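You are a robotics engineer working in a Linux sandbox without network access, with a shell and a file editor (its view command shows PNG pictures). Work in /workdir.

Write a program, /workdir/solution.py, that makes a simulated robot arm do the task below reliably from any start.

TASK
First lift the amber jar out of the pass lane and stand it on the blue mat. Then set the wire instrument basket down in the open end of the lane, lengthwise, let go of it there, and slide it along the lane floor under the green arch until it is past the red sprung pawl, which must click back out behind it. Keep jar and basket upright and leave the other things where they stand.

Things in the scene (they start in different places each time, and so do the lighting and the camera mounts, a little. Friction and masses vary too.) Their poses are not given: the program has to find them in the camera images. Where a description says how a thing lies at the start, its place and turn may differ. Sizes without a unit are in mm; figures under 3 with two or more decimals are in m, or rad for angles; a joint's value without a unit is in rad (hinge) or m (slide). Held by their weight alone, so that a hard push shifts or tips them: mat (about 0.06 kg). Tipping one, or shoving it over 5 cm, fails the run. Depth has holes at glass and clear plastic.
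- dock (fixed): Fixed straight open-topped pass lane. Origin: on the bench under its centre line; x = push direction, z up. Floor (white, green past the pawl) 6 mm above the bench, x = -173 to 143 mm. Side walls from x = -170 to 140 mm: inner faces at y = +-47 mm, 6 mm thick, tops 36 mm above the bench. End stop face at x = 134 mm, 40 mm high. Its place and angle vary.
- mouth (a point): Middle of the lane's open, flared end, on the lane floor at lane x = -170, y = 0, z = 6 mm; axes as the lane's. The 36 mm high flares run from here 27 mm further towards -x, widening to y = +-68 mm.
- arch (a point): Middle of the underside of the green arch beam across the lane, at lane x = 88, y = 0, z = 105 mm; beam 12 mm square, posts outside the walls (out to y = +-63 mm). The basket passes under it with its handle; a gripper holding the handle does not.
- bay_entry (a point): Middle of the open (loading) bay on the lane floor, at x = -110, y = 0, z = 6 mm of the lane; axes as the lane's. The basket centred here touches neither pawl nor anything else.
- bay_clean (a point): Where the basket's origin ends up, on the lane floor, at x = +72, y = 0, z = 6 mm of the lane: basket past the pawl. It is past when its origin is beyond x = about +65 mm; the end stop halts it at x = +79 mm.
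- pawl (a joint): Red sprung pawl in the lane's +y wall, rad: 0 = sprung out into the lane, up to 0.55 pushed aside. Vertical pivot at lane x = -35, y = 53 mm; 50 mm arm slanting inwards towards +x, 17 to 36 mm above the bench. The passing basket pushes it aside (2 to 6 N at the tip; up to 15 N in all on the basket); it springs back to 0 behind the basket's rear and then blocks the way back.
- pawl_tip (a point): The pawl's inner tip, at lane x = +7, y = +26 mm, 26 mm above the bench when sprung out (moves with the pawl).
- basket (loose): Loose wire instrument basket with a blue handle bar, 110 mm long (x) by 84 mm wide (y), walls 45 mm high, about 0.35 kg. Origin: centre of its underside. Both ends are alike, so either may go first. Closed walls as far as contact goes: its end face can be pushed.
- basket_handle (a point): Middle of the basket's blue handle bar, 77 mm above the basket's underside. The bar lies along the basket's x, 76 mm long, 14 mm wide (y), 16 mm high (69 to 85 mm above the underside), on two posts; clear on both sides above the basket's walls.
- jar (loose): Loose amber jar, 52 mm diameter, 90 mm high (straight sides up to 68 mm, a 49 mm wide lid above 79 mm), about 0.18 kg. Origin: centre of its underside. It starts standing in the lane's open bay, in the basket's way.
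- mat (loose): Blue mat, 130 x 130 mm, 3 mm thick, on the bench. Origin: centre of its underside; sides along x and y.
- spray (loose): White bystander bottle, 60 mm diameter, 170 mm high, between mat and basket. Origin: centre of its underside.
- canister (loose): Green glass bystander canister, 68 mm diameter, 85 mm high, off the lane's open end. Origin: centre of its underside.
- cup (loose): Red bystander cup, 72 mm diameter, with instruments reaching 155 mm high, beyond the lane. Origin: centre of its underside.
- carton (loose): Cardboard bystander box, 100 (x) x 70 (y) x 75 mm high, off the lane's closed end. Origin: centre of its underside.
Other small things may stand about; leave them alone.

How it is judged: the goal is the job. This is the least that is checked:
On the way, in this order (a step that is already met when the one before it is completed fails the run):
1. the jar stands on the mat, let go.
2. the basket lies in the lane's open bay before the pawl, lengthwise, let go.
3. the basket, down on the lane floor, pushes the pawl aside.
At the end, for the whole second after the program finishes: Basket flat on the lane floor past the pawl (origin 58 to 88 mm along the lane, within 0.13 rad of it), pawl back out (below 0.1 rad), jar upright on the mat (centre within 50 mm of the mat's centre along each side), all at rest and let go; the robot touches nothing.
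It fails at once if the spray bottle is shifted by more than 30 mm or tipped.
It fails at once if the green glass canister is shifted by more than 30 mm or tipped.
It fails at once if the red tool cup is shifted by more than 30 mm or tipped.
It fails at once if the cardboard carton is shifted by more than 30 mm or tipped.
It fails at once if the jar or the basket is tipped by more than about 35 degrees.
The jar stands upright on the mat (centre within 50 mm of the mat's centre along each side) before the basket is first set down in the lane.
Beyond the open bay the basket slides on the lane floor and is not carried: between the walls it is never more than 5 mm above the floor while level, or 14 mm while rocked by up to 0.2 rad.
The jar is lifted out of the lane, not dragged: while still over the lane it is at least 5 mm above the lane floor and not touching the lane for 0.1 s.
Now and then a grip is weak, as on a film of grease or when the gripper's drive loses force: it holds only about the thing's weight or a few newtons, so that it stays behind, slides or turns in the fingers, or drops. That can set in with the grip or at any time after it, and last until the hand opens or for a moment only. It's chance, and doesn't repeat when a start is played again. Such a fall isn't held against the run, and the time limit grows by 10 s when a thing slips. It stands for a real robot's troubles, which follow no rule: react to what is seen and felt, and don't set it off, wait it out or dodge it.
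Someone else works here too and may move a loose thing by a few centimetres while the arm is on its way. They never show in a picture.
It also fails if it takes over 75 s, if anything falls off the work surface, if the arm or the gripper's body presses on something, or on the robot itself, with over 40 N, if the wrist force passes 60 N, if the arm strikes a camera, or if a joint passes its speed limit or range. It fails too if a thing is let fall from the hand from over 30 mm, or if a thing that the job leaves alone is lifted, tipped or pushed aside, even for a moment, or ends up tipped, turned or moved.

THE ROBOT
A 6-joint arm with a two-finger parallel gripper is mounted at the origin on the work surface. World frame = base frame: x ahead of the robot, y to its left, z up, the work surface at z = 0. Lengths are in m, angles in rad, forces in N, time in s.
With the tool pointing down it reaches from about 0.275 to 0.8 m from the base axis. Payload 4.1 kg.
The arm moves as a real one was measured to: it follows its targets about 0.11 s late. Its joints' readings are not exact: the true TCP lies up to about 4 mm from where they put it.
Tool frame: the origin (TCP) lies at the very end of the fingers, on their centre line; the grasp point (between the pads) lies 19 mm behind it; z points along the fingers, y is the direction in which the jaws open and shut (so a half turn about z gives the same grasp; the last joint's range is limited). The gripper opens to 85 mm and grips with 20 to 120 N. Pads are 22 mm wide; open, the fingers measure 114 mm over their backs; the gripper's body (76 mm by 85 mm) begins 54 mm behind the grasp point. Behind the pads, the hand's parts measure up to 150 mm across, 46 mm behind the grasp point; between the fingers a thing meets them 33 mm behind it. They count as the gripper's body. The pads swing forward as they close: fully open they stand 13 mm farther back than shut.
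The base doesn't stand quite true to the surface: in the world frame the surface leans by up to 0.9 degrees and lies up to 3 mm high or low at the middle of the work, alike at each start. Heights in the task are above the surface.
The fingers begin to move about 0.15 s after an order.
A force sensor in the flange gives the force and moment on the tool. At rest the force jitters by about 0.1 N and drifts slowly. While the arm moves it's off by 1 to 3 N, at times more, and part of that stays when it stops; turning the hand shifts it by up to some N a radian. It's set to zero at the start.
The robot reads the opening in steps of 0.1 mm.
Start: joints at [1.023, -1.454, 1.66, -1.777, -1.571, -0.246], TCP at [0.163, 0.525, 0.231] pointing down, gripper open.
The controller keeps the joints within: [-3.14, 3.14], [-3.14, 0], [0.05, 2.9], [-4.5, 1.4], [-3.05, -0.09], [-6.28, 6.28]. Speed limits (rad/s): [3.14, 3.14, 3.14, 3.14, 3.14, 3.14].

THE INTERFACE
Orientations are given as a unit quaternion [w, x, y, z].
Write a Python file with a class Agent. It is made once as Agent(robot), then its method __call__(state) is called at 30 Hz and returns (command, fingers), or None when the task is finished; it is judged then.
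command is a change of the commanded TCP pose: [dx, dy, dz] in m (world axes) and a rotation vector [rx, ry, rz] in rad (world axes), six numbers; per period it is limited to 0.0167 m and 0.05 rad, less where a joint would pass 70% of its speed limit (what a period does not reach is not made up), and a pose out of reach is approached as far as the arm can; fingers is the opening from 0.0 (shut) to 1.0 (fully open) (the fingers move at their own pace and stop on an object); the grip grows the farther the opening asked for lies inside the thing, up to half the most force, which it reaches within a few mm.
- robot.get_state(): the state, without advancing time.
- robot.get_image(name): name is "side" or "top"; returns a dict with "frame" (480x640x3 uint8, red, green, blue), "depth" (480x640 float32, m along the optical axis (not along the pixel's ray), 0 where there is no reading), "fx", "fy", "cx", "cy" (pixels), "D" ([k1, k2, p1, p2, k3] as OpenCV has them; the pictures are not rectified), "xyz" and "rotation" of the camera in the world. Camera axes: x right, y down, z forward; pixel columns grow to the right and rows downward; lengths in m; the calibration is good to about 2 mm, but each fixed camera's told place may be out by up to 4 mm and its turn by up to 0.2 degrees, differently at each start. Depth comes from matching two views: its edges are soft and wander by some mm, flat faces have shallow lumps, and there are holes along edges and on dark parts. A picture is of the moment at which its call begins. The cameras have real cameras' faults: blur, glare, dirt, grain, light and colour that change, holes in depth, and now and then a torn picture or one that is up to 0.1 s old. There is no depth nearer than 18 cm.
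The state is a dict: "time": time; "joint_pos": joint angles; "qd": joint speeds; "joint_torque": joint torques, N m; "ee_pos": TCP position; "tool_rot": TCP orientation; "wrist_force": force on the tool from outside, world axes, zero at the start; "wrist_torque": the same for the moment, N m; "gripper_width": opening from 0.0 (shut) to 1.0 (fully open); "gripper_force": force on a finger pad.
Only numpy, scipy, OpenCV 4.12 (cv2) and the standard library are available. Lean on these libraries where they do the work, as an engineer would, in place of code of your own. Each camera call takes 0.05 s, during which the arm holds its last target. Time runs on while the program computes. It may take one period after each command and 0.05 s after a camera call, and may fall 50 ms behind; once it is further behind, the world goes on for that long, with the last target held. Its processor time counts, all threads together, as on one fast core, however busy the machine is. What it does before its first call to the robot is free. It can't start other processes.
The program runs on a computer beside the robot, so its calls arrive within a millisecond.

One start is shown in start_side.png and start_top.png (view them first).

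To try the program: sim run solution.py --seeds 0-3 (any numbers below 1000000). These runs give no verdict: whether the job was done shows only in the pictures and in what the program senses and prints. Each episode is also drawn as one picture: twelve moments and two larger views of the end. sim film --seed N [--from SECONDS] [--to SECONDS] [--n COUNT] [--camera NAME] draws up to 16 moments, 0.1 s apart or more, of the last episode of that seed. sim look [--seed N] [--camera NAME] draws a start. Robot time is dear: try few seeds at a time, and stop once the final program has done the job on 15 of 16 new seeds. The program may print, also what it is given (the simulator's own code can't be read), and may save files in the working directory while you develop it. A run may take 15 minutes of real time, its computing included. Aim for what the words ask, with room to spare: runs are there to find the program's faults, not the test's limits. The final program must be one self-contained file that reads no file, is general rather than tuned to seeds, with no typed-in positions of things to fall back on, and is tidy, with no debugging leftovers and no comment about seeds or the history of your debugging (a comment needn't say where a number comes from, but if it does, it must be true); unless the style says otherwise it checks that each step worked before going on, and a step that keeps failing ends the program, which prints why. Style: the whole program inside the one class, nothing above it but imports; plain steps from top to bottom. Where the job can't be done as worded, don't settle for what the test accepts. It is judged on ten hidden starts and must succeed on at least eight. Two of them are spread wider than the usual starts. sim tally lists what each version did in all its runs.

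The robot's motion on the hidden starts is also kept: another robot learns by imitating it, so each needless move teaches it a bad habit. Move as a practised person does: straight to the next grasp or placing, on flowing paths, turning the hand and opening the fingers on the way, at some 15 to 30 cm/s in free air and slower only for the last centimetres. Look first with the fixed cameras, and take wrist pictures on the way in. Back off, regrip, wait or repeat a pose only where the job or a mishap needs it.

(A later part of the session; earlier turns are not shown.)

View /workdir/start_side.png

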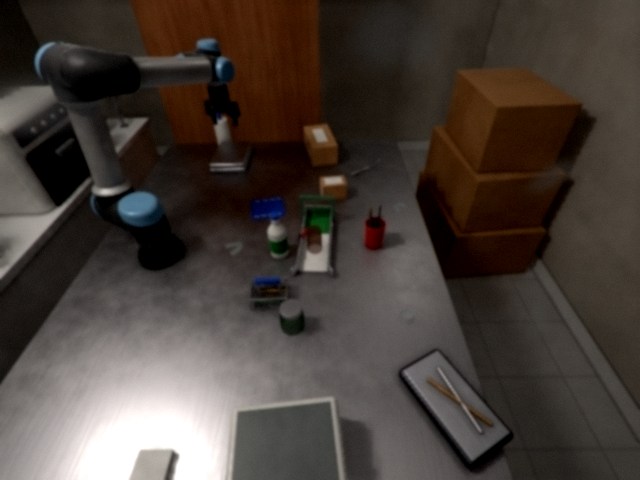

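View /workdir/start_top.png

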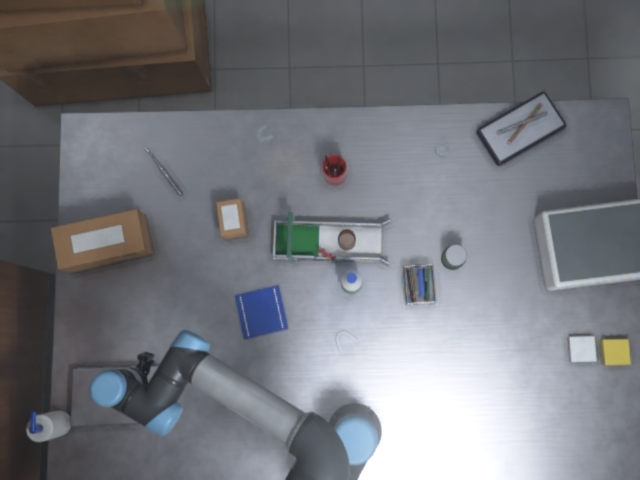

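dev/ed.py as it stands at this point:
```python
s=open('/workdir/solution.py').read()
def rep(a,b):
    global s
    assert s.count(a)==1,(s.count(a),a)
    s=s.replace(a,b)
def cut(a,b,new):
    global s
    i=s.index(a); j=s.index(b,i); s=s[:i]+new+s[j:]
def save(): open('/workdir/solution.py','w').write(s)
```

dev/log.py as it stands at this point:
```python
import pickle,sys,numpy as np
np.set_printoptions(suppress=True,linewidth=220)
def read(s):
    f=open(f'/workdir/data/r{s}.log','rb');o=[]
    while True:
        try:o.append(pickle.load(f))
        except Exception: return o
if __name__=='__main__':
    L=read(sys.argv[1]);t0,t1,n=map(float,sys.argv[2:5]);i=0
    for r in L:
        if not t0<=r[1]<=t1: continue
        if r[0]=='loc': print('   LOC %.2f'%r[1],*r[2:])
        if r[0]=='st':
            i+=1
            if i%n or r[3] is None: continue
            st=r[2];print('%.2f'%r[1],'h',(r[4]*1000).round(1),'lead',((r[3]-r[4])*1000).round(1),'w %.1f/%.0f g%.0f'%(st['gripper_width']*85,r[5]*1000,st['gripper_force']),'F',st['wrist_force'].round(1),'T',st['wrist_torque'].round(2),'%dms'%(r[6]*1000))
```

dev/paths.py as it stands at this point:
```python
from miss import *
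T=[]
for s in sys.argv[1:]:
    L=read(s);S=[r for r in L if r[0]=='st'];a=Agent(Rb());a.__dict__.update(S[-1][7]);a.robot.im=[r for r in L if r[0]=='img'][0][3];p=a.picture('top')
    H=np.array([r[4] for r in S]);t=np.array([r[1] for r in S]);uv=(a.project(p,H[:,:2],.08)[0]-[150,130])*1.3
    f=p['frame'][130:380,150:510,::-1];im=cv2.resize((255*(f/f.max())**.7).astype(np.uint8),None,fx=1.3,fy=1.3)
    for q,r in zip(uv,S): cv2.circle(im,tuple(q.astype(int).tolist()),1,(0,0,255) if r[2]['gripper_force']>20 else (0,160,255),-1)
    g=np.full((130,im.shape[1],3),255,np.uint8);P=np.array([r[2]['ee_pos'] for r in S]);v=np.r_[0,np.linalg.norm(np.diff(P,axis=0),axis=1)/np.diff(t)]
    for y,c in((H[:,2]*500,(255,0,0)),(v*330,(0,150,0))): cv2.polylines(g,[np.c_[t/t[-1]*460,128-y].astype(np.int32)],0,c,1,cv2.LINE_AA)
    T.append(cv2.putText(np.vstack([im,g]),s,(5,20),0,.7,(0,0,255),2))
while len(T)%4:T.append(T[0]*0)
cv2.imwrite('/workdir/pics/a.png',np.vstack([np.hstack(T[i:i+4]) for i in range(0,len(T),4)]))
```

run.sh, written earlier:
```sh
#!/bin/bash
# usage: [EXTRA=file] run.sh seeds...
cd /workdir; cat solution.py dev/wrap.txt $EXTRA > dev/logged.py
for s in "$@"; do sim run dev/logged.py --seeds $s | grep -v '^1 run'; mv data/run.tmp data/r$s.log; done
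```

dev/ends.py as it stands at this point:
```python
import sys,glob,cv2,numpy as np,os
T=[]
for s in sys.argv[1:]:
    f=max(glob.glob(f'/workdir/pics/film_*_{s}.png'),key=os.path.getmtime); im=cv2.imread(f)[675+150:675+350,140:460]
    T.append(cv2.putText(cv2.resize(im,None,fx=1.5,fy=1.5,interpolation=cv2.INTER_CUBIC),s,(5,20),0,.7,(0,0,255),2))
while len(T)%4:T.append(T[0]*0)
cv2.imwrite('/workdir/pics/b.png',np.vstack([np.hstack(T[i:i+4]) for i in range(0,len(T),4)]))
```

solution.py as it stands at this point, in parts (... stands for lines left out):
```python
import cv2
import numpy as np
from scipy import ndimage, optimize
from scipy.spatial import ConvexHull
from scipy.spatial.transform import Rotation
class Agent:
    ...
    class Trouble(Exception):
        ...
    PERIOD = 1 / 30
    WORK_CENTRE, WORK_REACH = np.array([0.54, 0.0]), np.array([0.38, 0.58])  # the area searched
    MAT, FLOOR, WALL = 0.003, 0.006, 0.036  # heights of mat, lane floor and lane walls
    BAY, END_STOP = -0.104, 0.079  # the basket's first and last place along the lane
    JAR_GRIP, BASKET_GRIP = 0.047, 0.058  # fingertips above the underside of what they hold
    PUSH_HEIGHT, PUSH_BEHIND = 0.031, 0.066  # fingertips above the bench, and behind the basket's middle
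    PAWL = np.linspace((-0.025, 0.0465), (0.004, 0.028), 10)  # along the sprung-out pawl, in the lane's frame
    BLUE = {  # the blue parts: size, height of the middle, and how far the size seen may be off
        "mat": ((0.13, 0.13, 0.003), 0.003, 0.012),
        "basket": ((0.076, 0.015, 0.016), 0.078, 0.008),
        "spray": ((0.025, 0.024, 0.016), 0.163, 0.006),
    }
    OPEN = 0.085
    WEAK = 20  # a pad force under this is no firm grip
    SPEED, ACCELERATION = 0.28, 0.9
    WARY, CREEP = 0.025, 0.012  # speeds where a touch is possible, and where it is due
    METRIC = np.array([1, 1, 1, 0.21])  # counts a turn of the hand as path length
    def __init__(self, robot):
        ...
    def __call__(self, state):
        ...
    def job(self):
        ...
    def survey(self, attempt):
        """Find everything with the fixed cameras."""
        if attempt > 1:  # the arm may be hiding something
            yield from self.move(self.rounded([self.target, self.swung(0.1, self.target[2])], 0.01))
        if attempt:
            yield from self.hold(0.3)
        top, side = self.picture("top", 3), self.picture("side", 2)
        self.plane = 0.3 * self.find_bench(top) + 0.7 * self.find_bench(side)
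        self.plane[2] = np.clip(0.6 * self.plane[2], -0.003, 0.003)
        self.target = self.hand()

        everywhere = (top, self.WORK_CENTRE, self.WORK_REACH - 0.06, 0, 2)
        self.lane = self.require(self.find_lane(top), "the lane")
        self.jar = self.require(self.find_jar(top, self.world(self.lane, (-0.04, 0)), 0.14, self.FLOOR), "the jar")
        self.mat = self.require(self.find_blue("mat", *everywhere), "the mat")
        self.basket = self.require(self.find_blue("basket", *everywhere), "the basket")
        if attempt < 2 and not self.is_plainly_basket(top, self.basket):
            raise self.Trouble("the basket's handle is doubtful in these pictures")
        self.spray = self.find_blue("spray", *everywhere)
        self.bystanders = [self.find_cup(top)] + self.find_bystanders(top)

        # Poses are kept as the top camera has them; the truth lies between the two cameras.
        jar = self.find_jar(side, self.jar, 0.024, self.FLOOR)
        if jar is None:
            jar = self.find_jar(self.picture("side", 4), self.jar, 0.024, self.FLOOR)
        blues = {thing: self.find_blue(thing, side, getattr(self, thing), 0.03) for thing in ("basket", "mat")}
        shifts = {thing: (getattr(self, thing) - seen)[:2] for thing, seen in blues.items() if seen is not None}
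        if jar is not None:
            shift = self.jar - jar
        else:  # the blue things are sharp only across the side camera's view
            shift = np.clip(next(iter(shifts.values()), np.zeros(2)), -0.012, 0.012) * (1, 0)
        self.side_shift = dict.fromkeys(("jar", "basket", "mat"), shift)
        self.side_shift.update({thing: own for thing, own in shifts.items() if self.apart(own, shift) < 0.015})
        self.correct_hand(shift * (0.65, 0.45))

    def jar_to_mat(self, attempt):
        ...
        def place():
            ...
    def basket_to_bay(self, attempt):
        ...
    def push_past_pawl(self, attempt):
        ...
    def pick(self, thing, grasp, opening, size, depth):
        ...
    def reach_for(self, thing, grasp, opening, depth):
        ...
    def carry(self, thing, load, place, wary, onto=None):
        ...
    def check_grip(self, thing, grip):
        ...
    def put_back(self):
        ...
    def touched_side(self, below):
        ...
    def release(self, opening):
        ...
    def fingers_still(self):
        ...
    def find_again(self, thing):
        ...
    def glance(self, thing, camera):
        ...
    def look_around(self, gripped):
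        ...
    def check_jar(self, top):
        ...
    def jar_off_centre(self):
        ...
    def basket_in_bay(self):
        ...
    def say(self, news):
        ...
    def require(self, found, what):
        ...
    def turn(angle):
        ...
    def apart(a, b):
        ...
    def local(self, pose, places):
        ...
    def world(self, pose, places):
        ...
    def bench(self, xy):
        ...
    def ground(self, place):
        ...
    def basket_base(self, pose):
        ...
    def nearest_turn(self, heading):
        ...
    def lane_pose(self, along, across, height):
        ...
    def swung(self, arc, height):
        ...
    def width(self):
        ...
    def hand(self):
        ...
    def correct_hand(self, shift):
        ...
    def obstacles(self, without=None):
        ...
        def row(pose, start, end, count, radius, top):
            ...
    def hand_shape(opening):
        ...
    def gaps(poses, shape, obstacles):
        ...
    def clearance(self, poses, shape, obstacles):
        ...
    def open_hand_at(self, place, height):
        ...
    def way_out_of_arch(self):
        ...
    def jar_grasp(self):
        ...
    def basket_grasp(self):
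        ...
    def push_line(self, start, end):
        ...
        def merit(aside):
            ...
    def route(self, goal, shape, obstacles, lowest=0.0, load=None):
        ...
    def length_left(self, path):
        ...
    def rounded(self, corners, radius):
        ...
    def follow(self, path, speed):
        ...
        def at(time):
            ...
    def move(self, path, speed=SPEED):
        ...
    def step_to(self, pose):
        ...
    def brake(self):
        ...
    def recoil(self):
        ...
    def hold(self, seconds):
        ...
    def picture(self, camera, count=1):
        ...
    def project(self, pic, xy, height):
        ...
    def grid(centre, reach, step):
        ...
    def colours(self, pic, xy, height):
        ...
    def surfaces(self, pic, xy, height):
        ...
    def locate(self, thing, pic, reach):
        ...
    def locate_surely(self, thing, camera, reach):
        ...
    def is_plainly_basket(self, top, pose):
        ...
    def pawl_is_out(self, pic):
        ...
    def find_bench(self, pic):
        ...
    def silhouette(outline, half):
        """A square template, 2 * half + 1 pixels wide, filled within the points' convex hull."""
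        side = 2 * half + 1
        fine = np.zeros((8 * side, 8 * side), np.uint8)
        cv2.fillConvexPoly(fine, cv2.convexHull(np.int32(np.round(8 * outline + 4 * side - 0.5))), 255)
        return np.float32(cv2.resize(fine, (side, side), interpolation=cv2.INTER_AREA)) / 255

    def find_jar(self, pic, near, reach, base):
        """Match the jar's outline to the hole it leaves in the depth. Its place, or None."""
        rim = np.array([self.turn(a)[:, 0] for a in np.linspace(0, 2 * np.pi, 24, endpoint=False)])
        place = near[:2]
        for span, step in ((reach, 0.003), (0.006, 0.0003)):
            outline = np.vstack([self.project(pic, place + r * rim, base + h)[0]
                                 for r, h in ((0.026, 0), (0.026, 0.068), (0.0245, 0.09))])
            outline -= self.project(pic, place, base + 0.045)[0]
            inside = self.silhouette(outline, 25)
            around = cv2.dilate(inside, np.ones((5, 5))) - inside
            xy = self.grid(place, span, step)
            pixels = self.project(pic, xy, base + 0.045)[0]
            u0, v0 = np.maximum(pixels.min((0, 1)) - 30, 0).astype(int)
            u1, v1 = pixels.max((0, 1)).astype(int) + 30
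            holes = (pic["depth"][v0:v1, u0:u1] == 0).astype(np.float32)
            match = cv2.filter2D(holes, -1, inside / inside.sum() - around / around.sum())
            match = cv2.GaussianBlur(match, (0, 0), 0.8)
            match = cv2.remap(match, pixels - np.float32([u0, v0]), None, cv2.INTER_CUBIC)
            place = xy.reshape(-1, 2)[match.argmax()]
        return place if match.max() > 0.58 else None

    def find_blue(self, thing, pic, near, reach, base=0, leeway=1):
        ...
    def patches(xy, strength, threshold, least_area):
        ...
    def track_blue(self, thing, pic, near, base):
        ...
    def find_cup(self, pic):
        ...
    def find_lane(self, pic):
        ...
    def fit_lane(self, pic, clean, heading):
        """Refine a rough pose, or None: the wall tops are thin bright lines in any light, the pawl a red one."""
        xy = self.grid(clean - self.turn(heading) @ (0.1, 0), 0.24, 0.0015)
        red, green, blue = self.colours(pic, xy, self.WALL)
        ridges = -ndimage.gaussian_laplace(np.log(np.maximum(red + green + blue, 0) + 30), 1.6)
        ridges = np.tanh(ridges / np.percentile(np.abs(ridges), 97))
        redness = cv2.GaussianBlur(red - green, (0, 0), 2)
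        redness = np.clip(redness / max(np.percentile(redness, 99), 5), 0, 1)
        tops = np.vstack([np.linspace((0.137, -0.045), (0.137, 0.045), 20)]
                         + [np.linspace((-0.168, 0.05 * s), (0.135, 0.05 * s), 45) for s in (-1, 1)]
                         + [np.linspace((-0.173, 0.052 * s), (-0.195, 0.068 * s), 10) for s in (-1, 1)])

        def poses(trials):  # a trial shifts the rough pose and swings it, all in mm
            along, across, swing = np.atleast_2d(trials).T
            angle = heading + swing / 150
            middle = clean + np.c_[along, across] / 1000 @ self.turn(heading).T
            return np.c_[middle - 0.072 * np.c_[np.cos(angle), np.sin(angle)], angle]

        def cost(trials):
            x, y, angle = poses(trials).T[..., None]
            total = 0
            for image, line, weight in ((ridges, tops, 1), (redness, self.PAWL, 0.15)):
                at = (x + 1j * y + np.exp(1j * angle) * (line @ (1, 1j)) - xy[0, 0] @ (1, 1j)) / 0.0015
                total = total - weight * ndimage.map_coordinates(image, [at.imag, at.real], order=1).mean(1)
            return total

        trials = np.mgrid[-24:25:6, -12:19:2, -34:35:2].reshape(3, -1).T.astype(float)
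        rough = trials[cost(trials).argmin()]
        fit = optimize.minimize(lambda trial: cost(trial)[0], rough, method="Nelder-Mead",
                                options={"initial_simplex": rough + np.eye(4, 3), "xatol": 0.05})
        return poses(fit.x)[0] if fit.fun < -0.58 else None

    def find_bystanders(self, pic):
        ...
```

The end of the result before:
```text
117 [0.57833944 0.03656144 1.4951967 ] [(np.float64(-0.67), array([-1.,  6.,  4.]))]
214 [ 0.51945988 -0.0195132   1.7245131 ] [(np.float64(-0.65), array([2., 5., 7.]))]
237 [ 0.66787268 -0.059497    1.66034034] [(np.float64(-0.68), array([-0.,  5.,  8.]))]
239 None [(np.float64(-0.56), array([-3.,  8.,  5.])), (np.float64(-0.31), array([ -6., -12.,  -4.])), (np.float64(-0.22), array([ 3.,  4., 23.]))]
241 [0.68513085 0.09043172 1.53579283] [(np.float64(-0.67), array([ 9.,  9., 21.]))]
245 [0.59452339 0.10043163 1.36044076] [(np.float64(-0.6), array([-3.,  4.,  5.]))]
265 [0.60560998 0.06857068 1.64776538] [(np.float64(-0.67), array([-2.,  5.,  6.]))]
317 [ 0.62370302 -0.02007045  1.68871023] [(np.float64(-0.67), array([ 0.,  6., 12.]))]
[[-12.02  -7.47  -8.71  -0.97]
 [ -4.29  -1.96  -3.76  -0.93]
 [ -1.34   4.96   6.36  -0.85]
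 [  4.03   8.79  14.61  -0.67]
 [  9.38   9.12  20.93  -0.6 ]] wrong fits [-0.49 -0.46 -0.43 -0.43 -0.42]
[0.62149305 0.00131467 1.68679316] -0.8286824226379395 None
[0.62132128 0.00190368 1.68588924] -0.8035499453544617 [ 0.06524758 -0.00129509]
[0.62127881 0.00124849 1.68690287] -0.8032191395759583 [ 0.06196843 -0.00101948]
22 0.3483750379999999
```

```bash
cd /workdir/dev; python3 - <<'E'
from ed import *
rep("fit.fun < -0.58","fit.fun < -0.53")
rep("-34:35:2]","-24:29:2]")
rep("def find_jar(self, pic, near, reach, base):","def find_jar(self, pic, near, reach, base, least_match=0.58):")
rep("match.max() > 0.58","match.max() > least_match")
rep('''        self.jar = self.require(self.find_jar(top, self.world(self.lane, (-0.04, 0)), 0.14, self.FLOOR), "the jar")
''','''        middle = self.world(self.lane, (-0.04, 0))
        self.jar = self.require(self.find_jar(top, middle, 0.14, self.FLOOR, 0.56 - 0.04 * attempt), "the jar")
''')
save()
E
./run.sh 6003 268 239 6002 | grep -v drawn; python3 log.py 6003 3.3 6.3 3;  python3 log.py 6002 3.3 13 9999; python3 paths.py 6003 268 239 6002
```

View /workdir/pics/a.png

```text
seed 6003: ran (24.98 s, 0.18 s of it while the program computed)
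  peaks (forces smoothed over 0.04 s; joint_speed as a share of its limit): {'wrist_N': 8.51, 'joint_speed': 0.38}
  printed:
    shift [-2.7 -5.7]
    6.3 s: the jar may have slid down in the fingers
    touch jar early 6.5 t 8.9
    shift [-3.2 -0.4]
    12.9 s: the basket may have slid down in the fingers
    13.0 s: basket_to_bay failed: the basket slipped out of the fingers
    touch basket early 0.1 t 18.4
    Done: the jar is on the mat, the basket is past the pawl and the pawl is back out.
seed 268: ran (22.15 s, 0.18 s of it while the program computed)
  peaks (forces smoothed over 0.04 s; joint_speed as a share of its limit): {'wrist_N': 9.75, 'joint_speed': 0.3}
  printed:
    shift [-0.4 -1.1]
    touch jar early 0.3 t 8.2
    shift [-3.3 -0.1]
    touch basket early 1.0 t 15.4
    Done: the jar is on the mat, the basket is past the pawl and the pawl is back out.
seed 239: ran (22.88 s, 0.27 s of it while the program computed)
  peaks (forces smoothed over 0.04 s; joint_speed as a share of its limit): {'wrist_N': 7.86, 'joint_speed': 0.22}; upsets: ['mat was moved 24 mm at 2.0 s']
  printed:
    0.0 s: survey failed: the basket's handle is doubtful in these pictures
    shift [ 1.  -2.8]
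    touch jar early -0.0 t 8.7
    shift [ 1.9 -0.1]
    touch basket early 0.1 t 16.1
    Done: the jar is on the mat, the basket is past the pawl and the pawl is back out.
seed 6002: ran (21.98 s, 0.27 s of it while the program computed)
  peaks (forces smoothed over 0.04 s; joint_speed as a share of its limit): {'wrist_N': 12.35, 'joint_speed': 0.27}; upsets: ['mat was moved 30 mm at 5.6 s']
  printed:
    shift [ 3.7 -1.2]
    6.0 s: the mat has moved by 28 mm
    touch jar early -0.7 t 7.8
    shift [-0.9 -0. ]
    touch basket early 1.8 t 15.7
    Done: the jar is on the mat, the basket is past the pawl and the pawl is back out.
3.37 h [ 613.9   57.9   84.7 1687.2] lead [ 0.2 -0.  -4.8  0.1] w 85.0/85 g0 F [ 0.2 -1.8 -0.3] T [-0.01 -0.    0.03] 0ms
3.47 h [ 614.    57.8   81.1 1687.2] lead [ 0.1 -0.  -3.6  0. ] w 85.0/85 g0 F [-0.2 -1.1  0.1] T [-0.01 -0.01  0.04] 0ms
3.57 h [ 614.    57.8   78.4 1687.2] lead [ 0.   0.  -3.5 -0. ] w 85.0/85 g0 F [ 0.2 -1.3  0.1] T [ 0.   -0.    0.02] 0ms
3.67 h [ 614.1   57.8   75.9 1687.2] lead [ 0.  -0.  -3.5 -0. ] w 85.0/85 g0 F [ 0.6 -0.2  0.3] T [0.   0.02 0.03] 0ms
3.77 h [ 614.1   57.8   73.4 1687.2] lead [ 0.   0.  -3.5 -0. ] w 85.0/85 g0 F [-0.2 -0.9 -0. ] T [ 0.   -0.01  0.04] 0ms
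3.87 h [ 614.1   57.8   70.9 1687.2] lead [-0.   0.  -3.5 -0. ] w 85.0/85 g0 F [ 0.5 -1.2  0.1] T [-0.01  0.    0.04] 0ms
3.97 h [ 614.1   57.8   68.4 1687.2] lead [ 0.  -0.  -3.5 -0. ] w 85.0/85 g0 F [ 0.4 -1.9  0.3] T [ 0.   -0.    0.03] 0ms
4.07 h [ 614.1   57.8   65.9 1687.2] lead [-0.   0.  -3.5 -0. ] w 85.0/85 g0 F [ 0.2 -1.  -0.4] T [ 0.   -0.01  0.03] 0ms
4.17 h [ 614.1   57.8   63.4 1687.2] lead [ 0.   0.  -3.5 -0. ] w 85.0/85 g0 F [ 0.  -1.4  0.5] T [-0.01  0.    0.03] 0ms
4.27 h [ 614.1   57.8   60.9 1687.2] lead [ 0.   0.  -3.5 -0. ] w 85.0/85 g0 F [-0.  -1.5  0.4] T [-0.01 -0.    0.03] 0ms
4.37 h [ 614.1   57.8   58.4 1687.2] lead [ 0.  -0.  -3.5 -0. ] w 85.0/85 g0 F [-0.2 -1.5  0.1] T [-0.   -0.    0.04] 0ms
4.47 h [ 614.    57.8   56.  1687.2] lead [ 0.  -0.  -2.3 -0. ] w 85.0/85 g0 F [-0.1 -0.8  0.2] T [0.   0.01 0.04] 0ms
4.57 h [ 614.    57.8   54.3 1687.2] lead [ 0.  -0.  -1.3 -0. ] w 85.0/0 g0 F [-0.1 -1.3  0.5] T [ 0.   -0.    0.05] 0ms
   LOC 4.60 mat top [-1.6  2.2 -2.4] 0.19 0.054
   LOC 4.60 basket top [ 0.7 -0.5  1. ] 0.342 0.054
4.72 h [ 614.    57.8   53.1 1687.2] lead [ 0.  -0.  -0.1 -0. ] w 85.0/0 g0 F [ 0.4 -1.1  0.4] T [-0.01  0.01  0.03] 0ms
4.82 h [ 614.    57.8   53.  1687.2] lead [ 0. -0. -0. -0.] w 72.8/0 g0 F [-0.1 -1.4  0.3] T [-0.   -0.01  0.03] 0ms
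4.92 h [ 614.1   57.8   53.1 1687.2] lead [-0.1 -0.  -0.1 -0. ] w 58.8/0 g0 F [-0.2 -1.1  0.5] T [-0.03  0.07  0.03] 0ms
5.02 h [ 614.4   57.8   53.6 1687.2] lead [-0.4  0.1 -0.6 -0. ] w 49.3/0 g63 F [ 1.  -1.7  4.1] T [-0.05 -0.1   0.04] 0ms
5.12 h [ 614.4   57.8   53.6 1687.2] lead [-0.3 -0.1  2.5  0. ] w 49.3/0 g63 F [ 0.8 -1.2  1.6] T [ 0.   -0.1   0.03] 0ms
5.22 h [ 613.9   57.6   54.8 1687.3] lead [ 0.7 -4.4  2.2 -0.1] w 49.3/0 g62 F [ 0.8 -0.6 -1.9] T [0.07 0.01 0.03] 0ms
5.32 h [ 614.4   54.8   56.5 1687.5] lead [ 0.8 -6.5  0.5 -0.2] w 49.3/0 g62 F [-0.1 -0.6 -1.8] T [ 0.03 -0.02  0.02] 0ms
5.42 h [ 614.9   50.2   56.8 1687.4] lead [ 0.9 -6.9  0.2 -0.1] w 49.3/0 g62 F [-0.1 -1.2 -1.9] T [-0.   -0.01  0.03] 0ms
5.52 h [ 615.4   45.2   56.9 1687.3] lead [ 0.8 -5.6  0.1 -0.1] w 49.3/0 g62 F [-0.4 -0.7 -1.7] T [-0.02 -0.01  0.03] 0ms
5.62 h [ 615.9   41.1   56.9 1687.1] lead [ 0.3 -1.9  2.2  0.1] w 49.3/0 g62 F [ 0.2 -1.8 -2.2] T [-0.08 -0.03  0.03] 0ms
5.72 h [ 616.    39.5   58.2 1687. ] lead [ 0.3 -0.3 11.3  0.2] w 49.3/0 g62 F [ 0.6 -0.8 -2.5] T [-0.05 -0.02  0.03] 0ms
5.82 h [ 615.8   39.3   65.5 1687.1] lead [ 0.4 -0.  23.5  0.1] w 49.3/0 g62 F [-0.4 -1.1 -3.7] T [-0.01 -0.03  0.03] 0ms
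5.92 h [ 615.9   39.3   81.6 1687.2] lead [-0.2  0.4 34.6  0.1] w 49.3/0 g62 F [ 0.  -2.1 -3.9] T [-0.   -0.03  0.03] 0ms
6.02 h [ 615.8   39.5  105.7 1687.2] lead [-1.3  1.  38.4 -0. ] w 49.3/0 g62 F [ 1.  -1.7 -3.6] T [-0.03 -0.04  0.02] 0ms
6.12 h [ 615.    40.2  133.2 1687.2] lead [-2.8  2.  36.1  0. ] w 49.3/0 g62 F [ 1.1 -1.  -2.7] T [-0.03 -0.02  0.03] 0ms
6.22 h [ 613.3   41.5  159.4 1687.2] lead [-7.7  5.5 24.4  0.1] w 49.3/0 g62 F [ 0.5 -2.2 -1. ] T [-0.05 -0.09  0.03] 0ms
   LOC 3.57 jar side [ 0.6 -0.9] 0.027 0.128
   LOC 4.35 mat top [0. 0. 0.] 0.24 0.055
   LOC 4.35 basket top [  0.2  -0.2 -18.6] 0.423 0.055
   LOC 5.83 mat top None 0.091 0.109
   LOC 6.05 mat side [28. -2.  0.] 0.036 0.109
   LOC 6.05 mat side [28. -6.  0.] 0.036 0.109
   LOC 9.75 basket top [0. 0. 0.] 0.089 0.161
   LOC 10.13 basket side [0. 0. 0.] 0.017 0.118
   LOC 10.82 mat top [ 3.2  5.9 31.1] 0.349 0.06
   LOC 10.82 jar top [-0.9  0.9] 0.349 0.06
```

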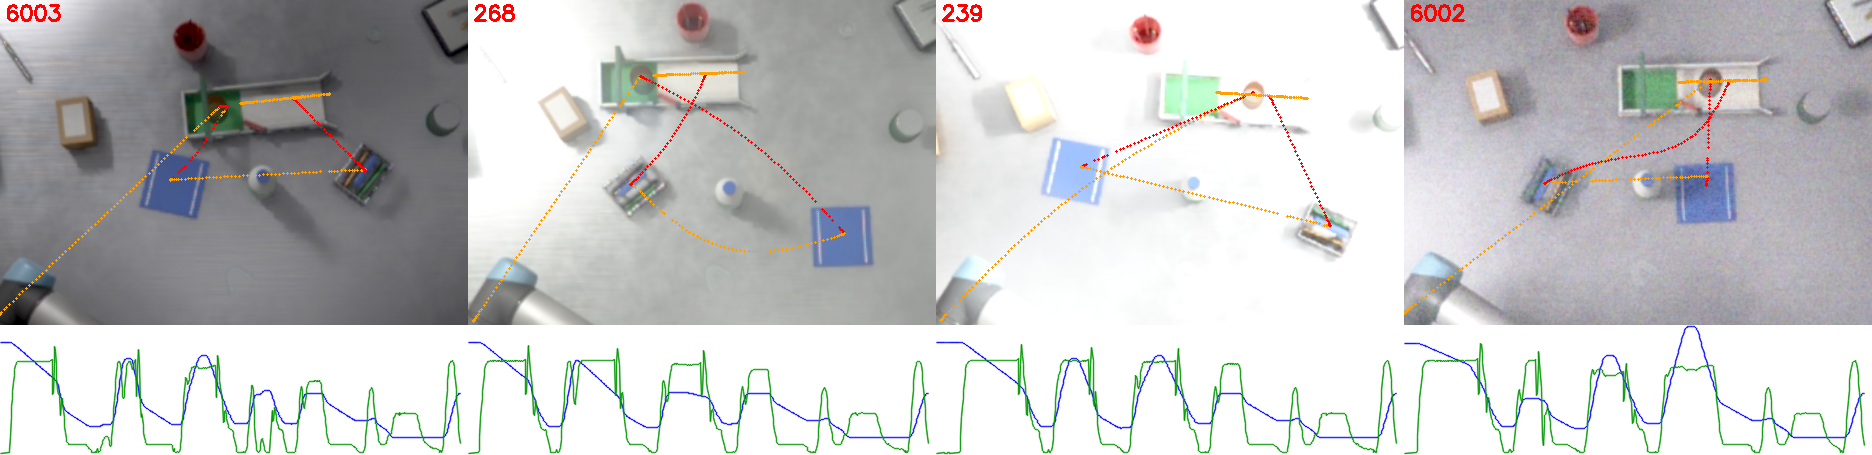

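```bash
cd /workdir; awk 'length>120' solution.py; grep -n -i -E "seed|debug|dbg|open\(" solution.py; md5sum solution.py; sim run solution.py --seeds 7000-7003 | grep -v drawn;  sim run solution.py --seeds 7004-7007 | grep -v drawn; python3 dev/ends.py $(seq 7000 7007)
```

View /workdir/pics/b.png

```text
761e39352c0f6ac321f5e0c1050e6948  solution.py
seed 7000: ran (21.35 s, 0.15 s of it while the program computed)
  peaks (forces smoothed over 0.04 s; joint_speed as a share of its limit): {'wrist_N': 9.37, 'joint_speed': 0.39}
  printed:
    Done: the jar is on the mat, the basket is past the pawl and the pawl is back out.
seed 7001: ran (20.67 s, 0.17 s of it while the program computed)
  peaks (forces smoothed over 0.04 s; joint_speed as a share of its limit): {'wrist_N': 11.42, 'joint_speed': 0.24}
  printed:
    Done: the jar is on the mat, the basket is past the pawl and the pawl is back out.
seed 7002: ran (21.92 s, 0.12 s of it while the program computed)
  peaks (forces smoothed over 0.04 s; joint_speed as a share of its limit): {'wrist_N': 8.95, 'joint_speed': 0.24}
  printed:
    Done: the jar is on the mat, the basket is past the pawl and the pawl is back out.
seed 7003: ran (23.37 s, 0.1 s of it while the program computed)
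  peaks (forces smoothed over 0.04 s; joint_speed as a share of its limit): {'wrist_N': 9.6, 'joint_speed': 0.39}
  printed:
    Done: the jar is on the mat, the basket is past the pawl and the pawl is back out.
4 run
seed 7004: ran (23.37 s, 0.17 s of it while the program computed)
  peaks (forces smoothed over 0.04 s; joint_speed as a share of its limit): {'wrist_N': 9.65, 'joint_speed': 0.36}
  printed:
    Done: the jar is on the mat, the basket is past the pawl and the pawl is back out.
seed 7005: ran (21.67 s, 0.21 s of it while the program computed)
  peaks (forces smoothed over 0.04 s; joint_speed as a share of its limit): {'wrist_N': 7.82, 'joint_speed': 0.43}; upsets: ['mat was moved 30 mm at 1.9 s']
  printed:
    Done: the jar is on the mat, the basket is past the pawl and the pawl is back out.
seed 7006: ran (22.96 s, 0.12 s of it while the program computed)
  peaks (forces smoothed over 0.04 s; joint_speed as a share of its limit): {'wrist_N': 9.99, 'joint_speed': 0.28}
  printed:
    Done: the jar is on the mat, the basket is past the pawl and the pawl is back out.
seed 7007: ran (22.48 s, 0.13 s of it while the program computed)
  peaks (forces smoothed over 0.04 s; joint_speed as a share of its limit): {'wrist_N': 14.05, 'joint_speed': 0.26}; upsets: ['mat was moved 20 mm at 6.6 s']
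  printed:
    6.7 s: the mat has moved by 18 mm
    Done: the jar is on the mat, the basket is past the pawl and the pawl is back out.
4 run
```

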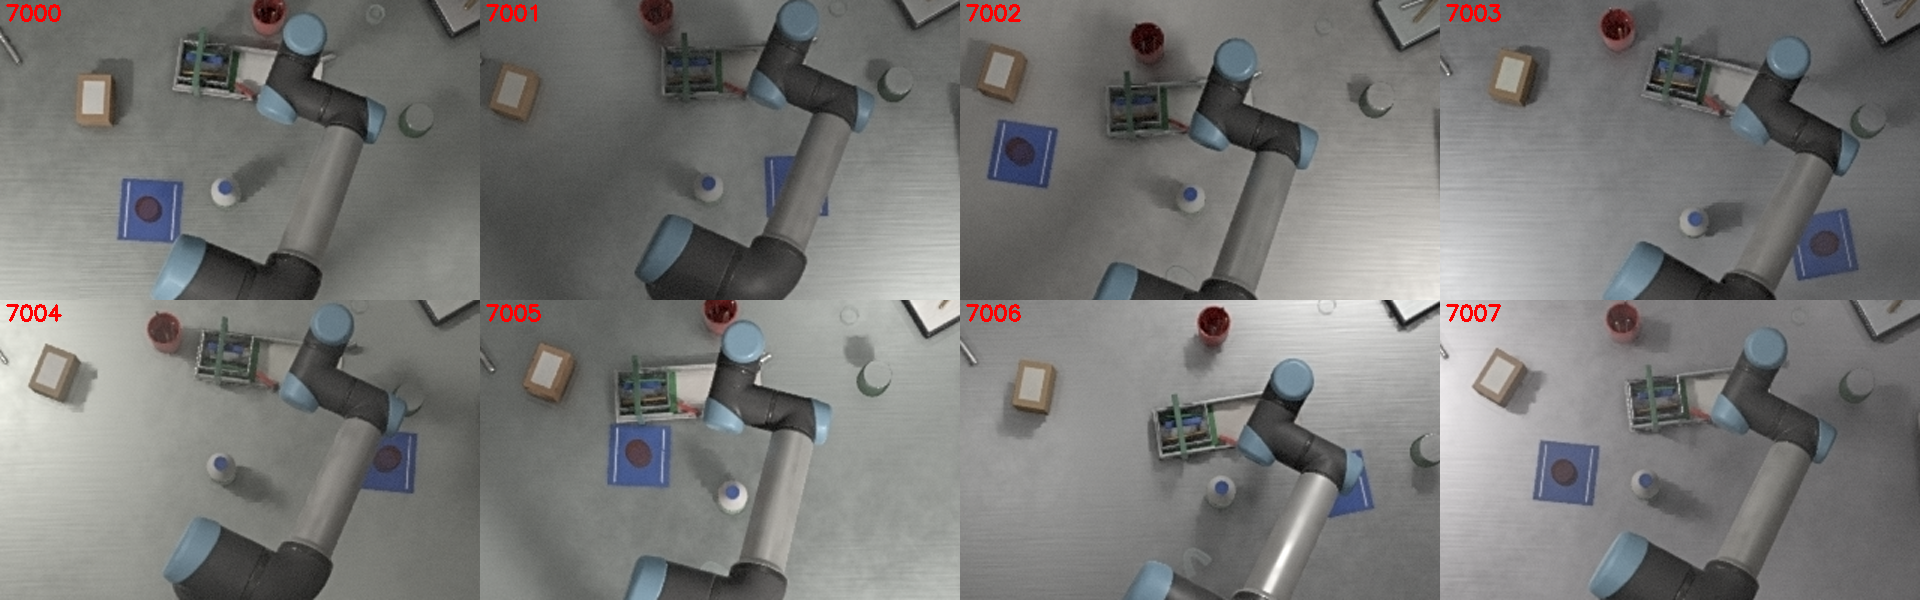

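```bash
cd /workdir; sim run solution.py --seeds 7008-7011 | grep -v drawn;  sim run solution.py --seeds 7012-7015 | grep -v drawn; python3 dev/ends.py $(seq 7008 7015); sed 's/\[675+150:675+350,140:460\]/[675+160:675+360,760:1080]/; s/b.png/a.png/' dev/ends.py > dev/ends2.py; python3 dev/ends2.py $(seq 7000 7015); md5sum solution.py; sim tally | tail -12
```

View /workdir/pics/b.png

View /workdir/pics/a.png

```text
seed 7008: ran (22.48 s, 0.15 s of it while the program computed)
  peaks (forces smoothed over 0.04 s; joint_speed as a share of its limit): {'wrist_N': 8.91, 'joint_speed': 0.35}
  printed:
    Done: the jar is on the mat, the basket is past the pawl and the pawl is back out.
seed 7009: ran (23.12 s, 0.23 s of it while the program computed)
  peaks (forces smoothed over 0.04 s; joint_speed as a share of its limit): {'wrist_N': 10.3, 'joint_speed': 0.31}
  printed:
    Done: the jar is on the mat, the basket is past the pawl and the pawl is back out.
seed 7010: ran (21.87 s, 0.14 s of it while the program computed)
  peaks (forces smoothed over 0.04 s; joint_speed as a share of its limit): {'wrist_N': 12.65, 'joint_speed': 0.38}
  printed:
    Done: the jar is on the mat, the basket is past the pawl and the pawl is back out.
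seed 7011: ran (20.77 s, 0.12 s of it while the program computed)
  peaks (forces smoothed over 0.04 s; joint_speed as a share of its limit): {'wrist_N': 10.37, 'joint_speed': 0.21}; upsets: ['mat was moved 20 mm at 4.7 s']
  printed:
    5.3 s: the mat has moved by 19 mm
    Done: the jar is on the mat, the basket is past the pawl and the pawl is back out.
4 run
seed 7012: ran (23.52 s, 0.15 s of it while the program computed)
  peaks (forces smoothed over 0.04 s; joint_speed as a share of its limit): {'wrist_N': 10.95, 'joint_speed': 0.22}
  printed:
    Done: the jar is on the mat, the basket is past the pawl and the pawl is back out.
seed 7013: ran (22.81 s, 0.17 s of it while the program computed)
  peaks (forces smoothed over 0.04 s; joint_speed as a share of its limit): {'wrist_N': 17.78, 'joint_speed': 0.3}
  printed:
    Done: the jar is on the mat, the basket is past the pawl and the pawl is back out.
seed 7014: ran (22.77 s, 0.2 s of it while the program computed)
  peaks (forces smoothed over 0.04 s; joint_speed as a share of its limit): {'wrist_N': 11.07, 'joint_speed': 0.22}
  printed:
    Done: the jar is on the mat, the basket is past the pawl and the pawl is back out.
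seed 7015: ran (22.47 s, 0.19 s of it while the program computed)
  peaks (forces smoothed over 0.04 s; joint_speed as a share of its limit): {'wrist_N': 17.24, 'joint_speed': 0.21}; upsets: ['mat was moved 25 mm at 4.9 s']
  printed:
    5.5 s: the mat has moved by 22 mm
    Done: the jar is on the mat, the basket is past the pawl and the pawl is back out.
4 run
761e39352c0f6ac321f5e0c1050e6948  solution.py
version 10, dev/logged.py: 1 runs, on seeds 111; peak wrist force 40 N, highest fall 14 mm, largest shift of a thing to be left alone 0 mm
version 11, dev/logged.py: 5 runs, on seeds 7-8,10,110,116; peak wrist force 13 N, highest fall 2 mm, largest shift of a thing to be left alone 0 mm
version 12, dev/logged.py: 1 runs, on seeds 102; peak wrist force 10 N, highest fall 0 mm, largest shift of a thing to be left alone 0 mm
version 13, dev/logged.py: 1 runs, on seeds 103; peak wrist force 26 N, highest fall 0 mm, largest shift of a thing to be left alone 0 mm
version 14, dev/logged.py: 1 runs, on seeds 107; peak wrist force 15 N, highest fall 9 mm, largest shift of a thing to be left alone 0 mm
version 15, dev/logged.py: 1 runs, on seeds 113; peak wrist force 18 N, highest fall 0 mm, largest shift of a thing to be left alone 0 mm
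version 16, dev/logged.py: 1 runs, on seeds 107; peak wrist force 15 N, highest fall 8 mm, largest shift of a thing to be left alone 0 mm
version 17, solution.py: 8 runs, on seeds 5000-5007; peak wrist force 16 N, highest fall 0 mm, largest shift of a thing to be left alone 0 mm
version 18, dev/logged.py: 1 runs, on seeds 5005; peak wrist force 10 N, highest fall 0 mm, largest shift of a thing to be left alone 0 mm
version 19, solution.py: 8 runs, on seeds 6000-6007; peak wrist force 62 N, highest fall 0 mm, largest shift of a thing to be left alone 0 mm
version 20, dev/logged.py: 4 runs, on seeds 239,268,6002-6003; peak wrist force 12 N, highest fall 0 mm, largest shift of a thing to be left alone 0 mm
version 21, solution.py as it stands: 16 runs, on seeds 7000-7015; peak wrist force 18 N, highest fall 0 mm, largest shift of a thing to be left alone 0 mm
```

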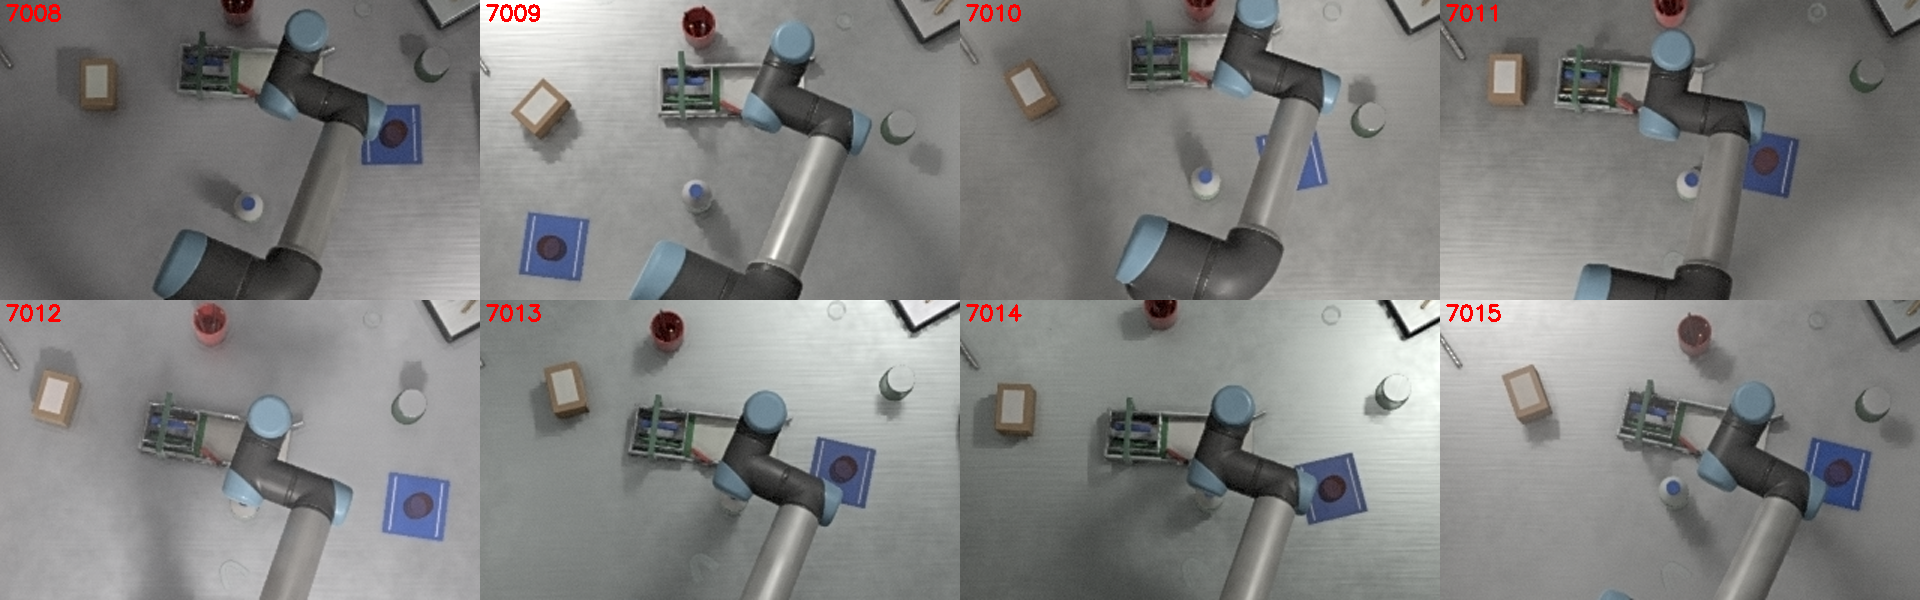

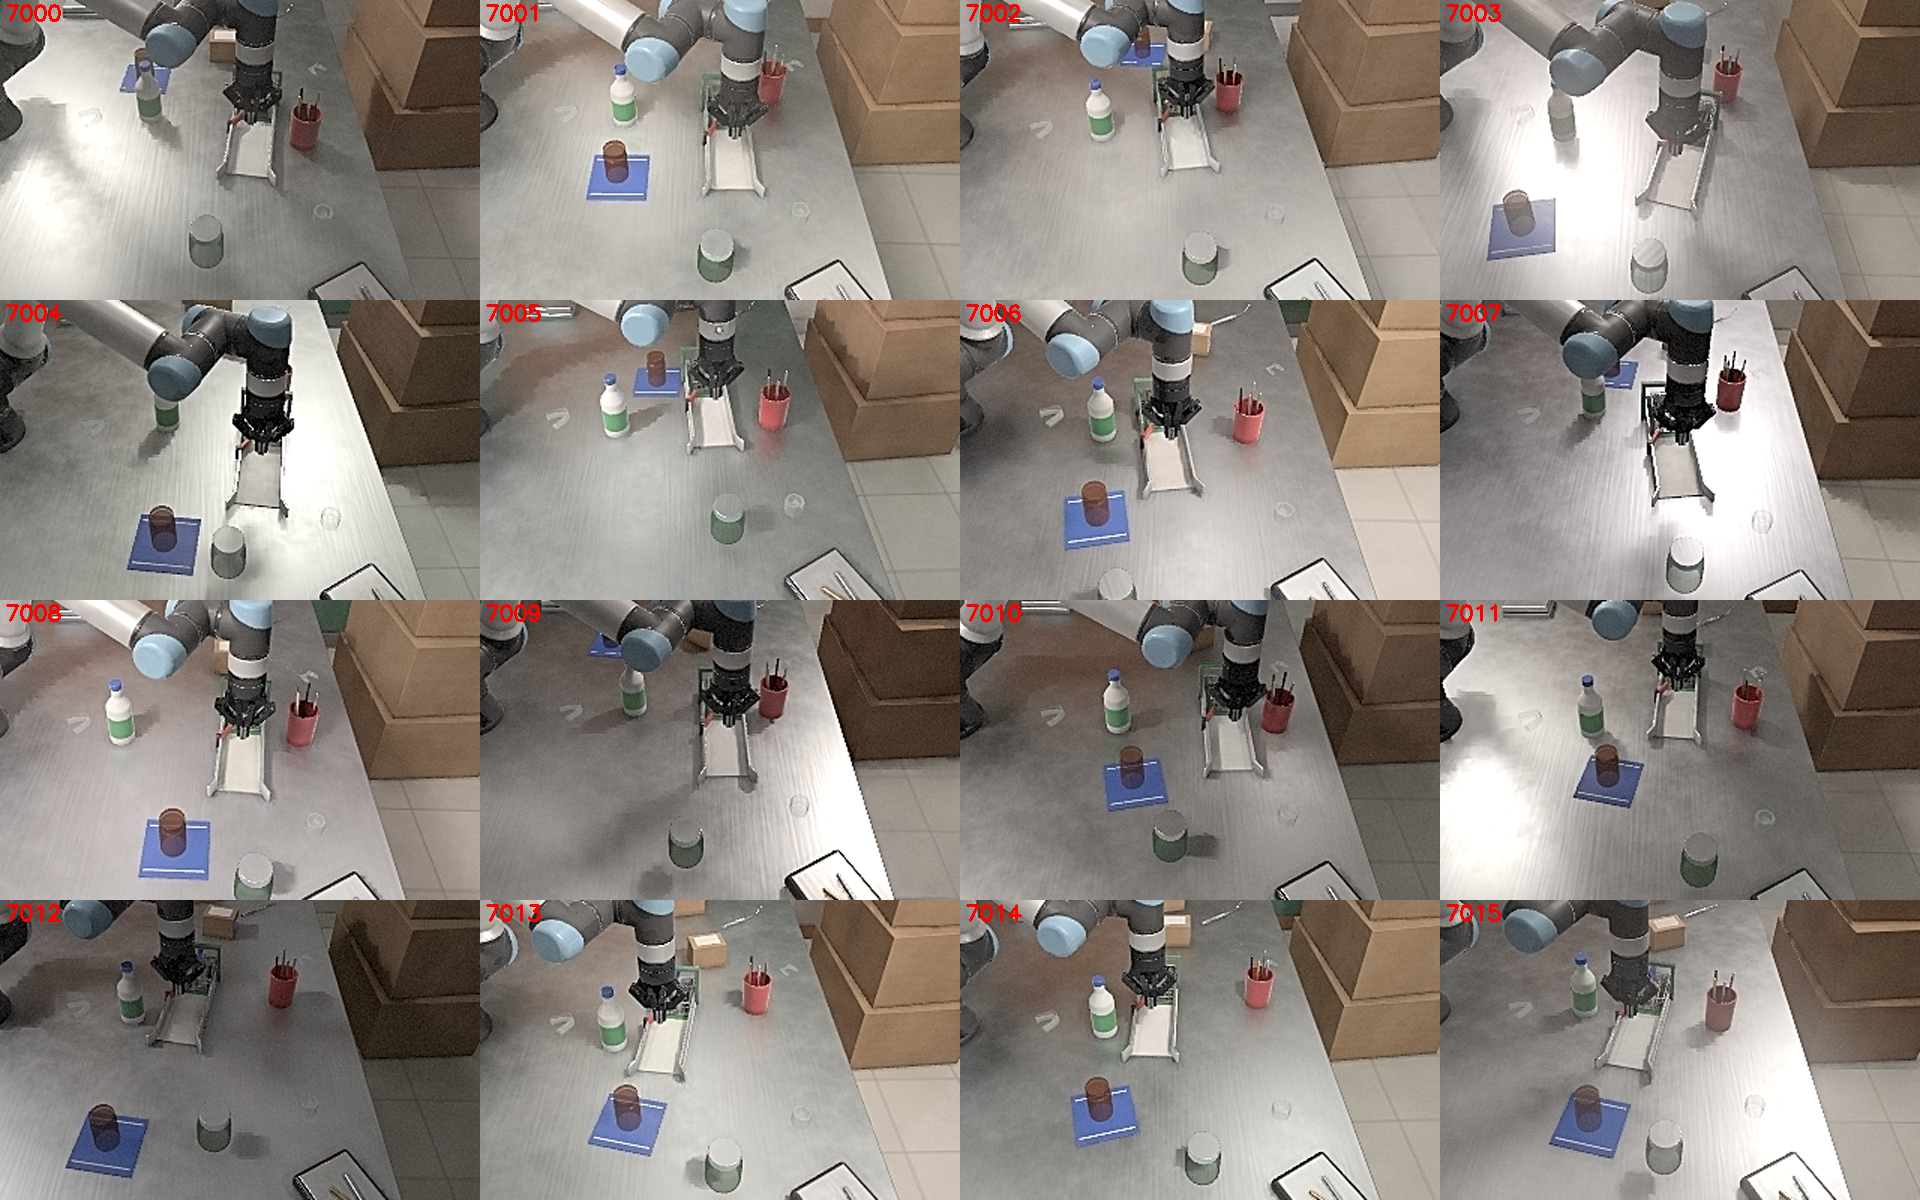

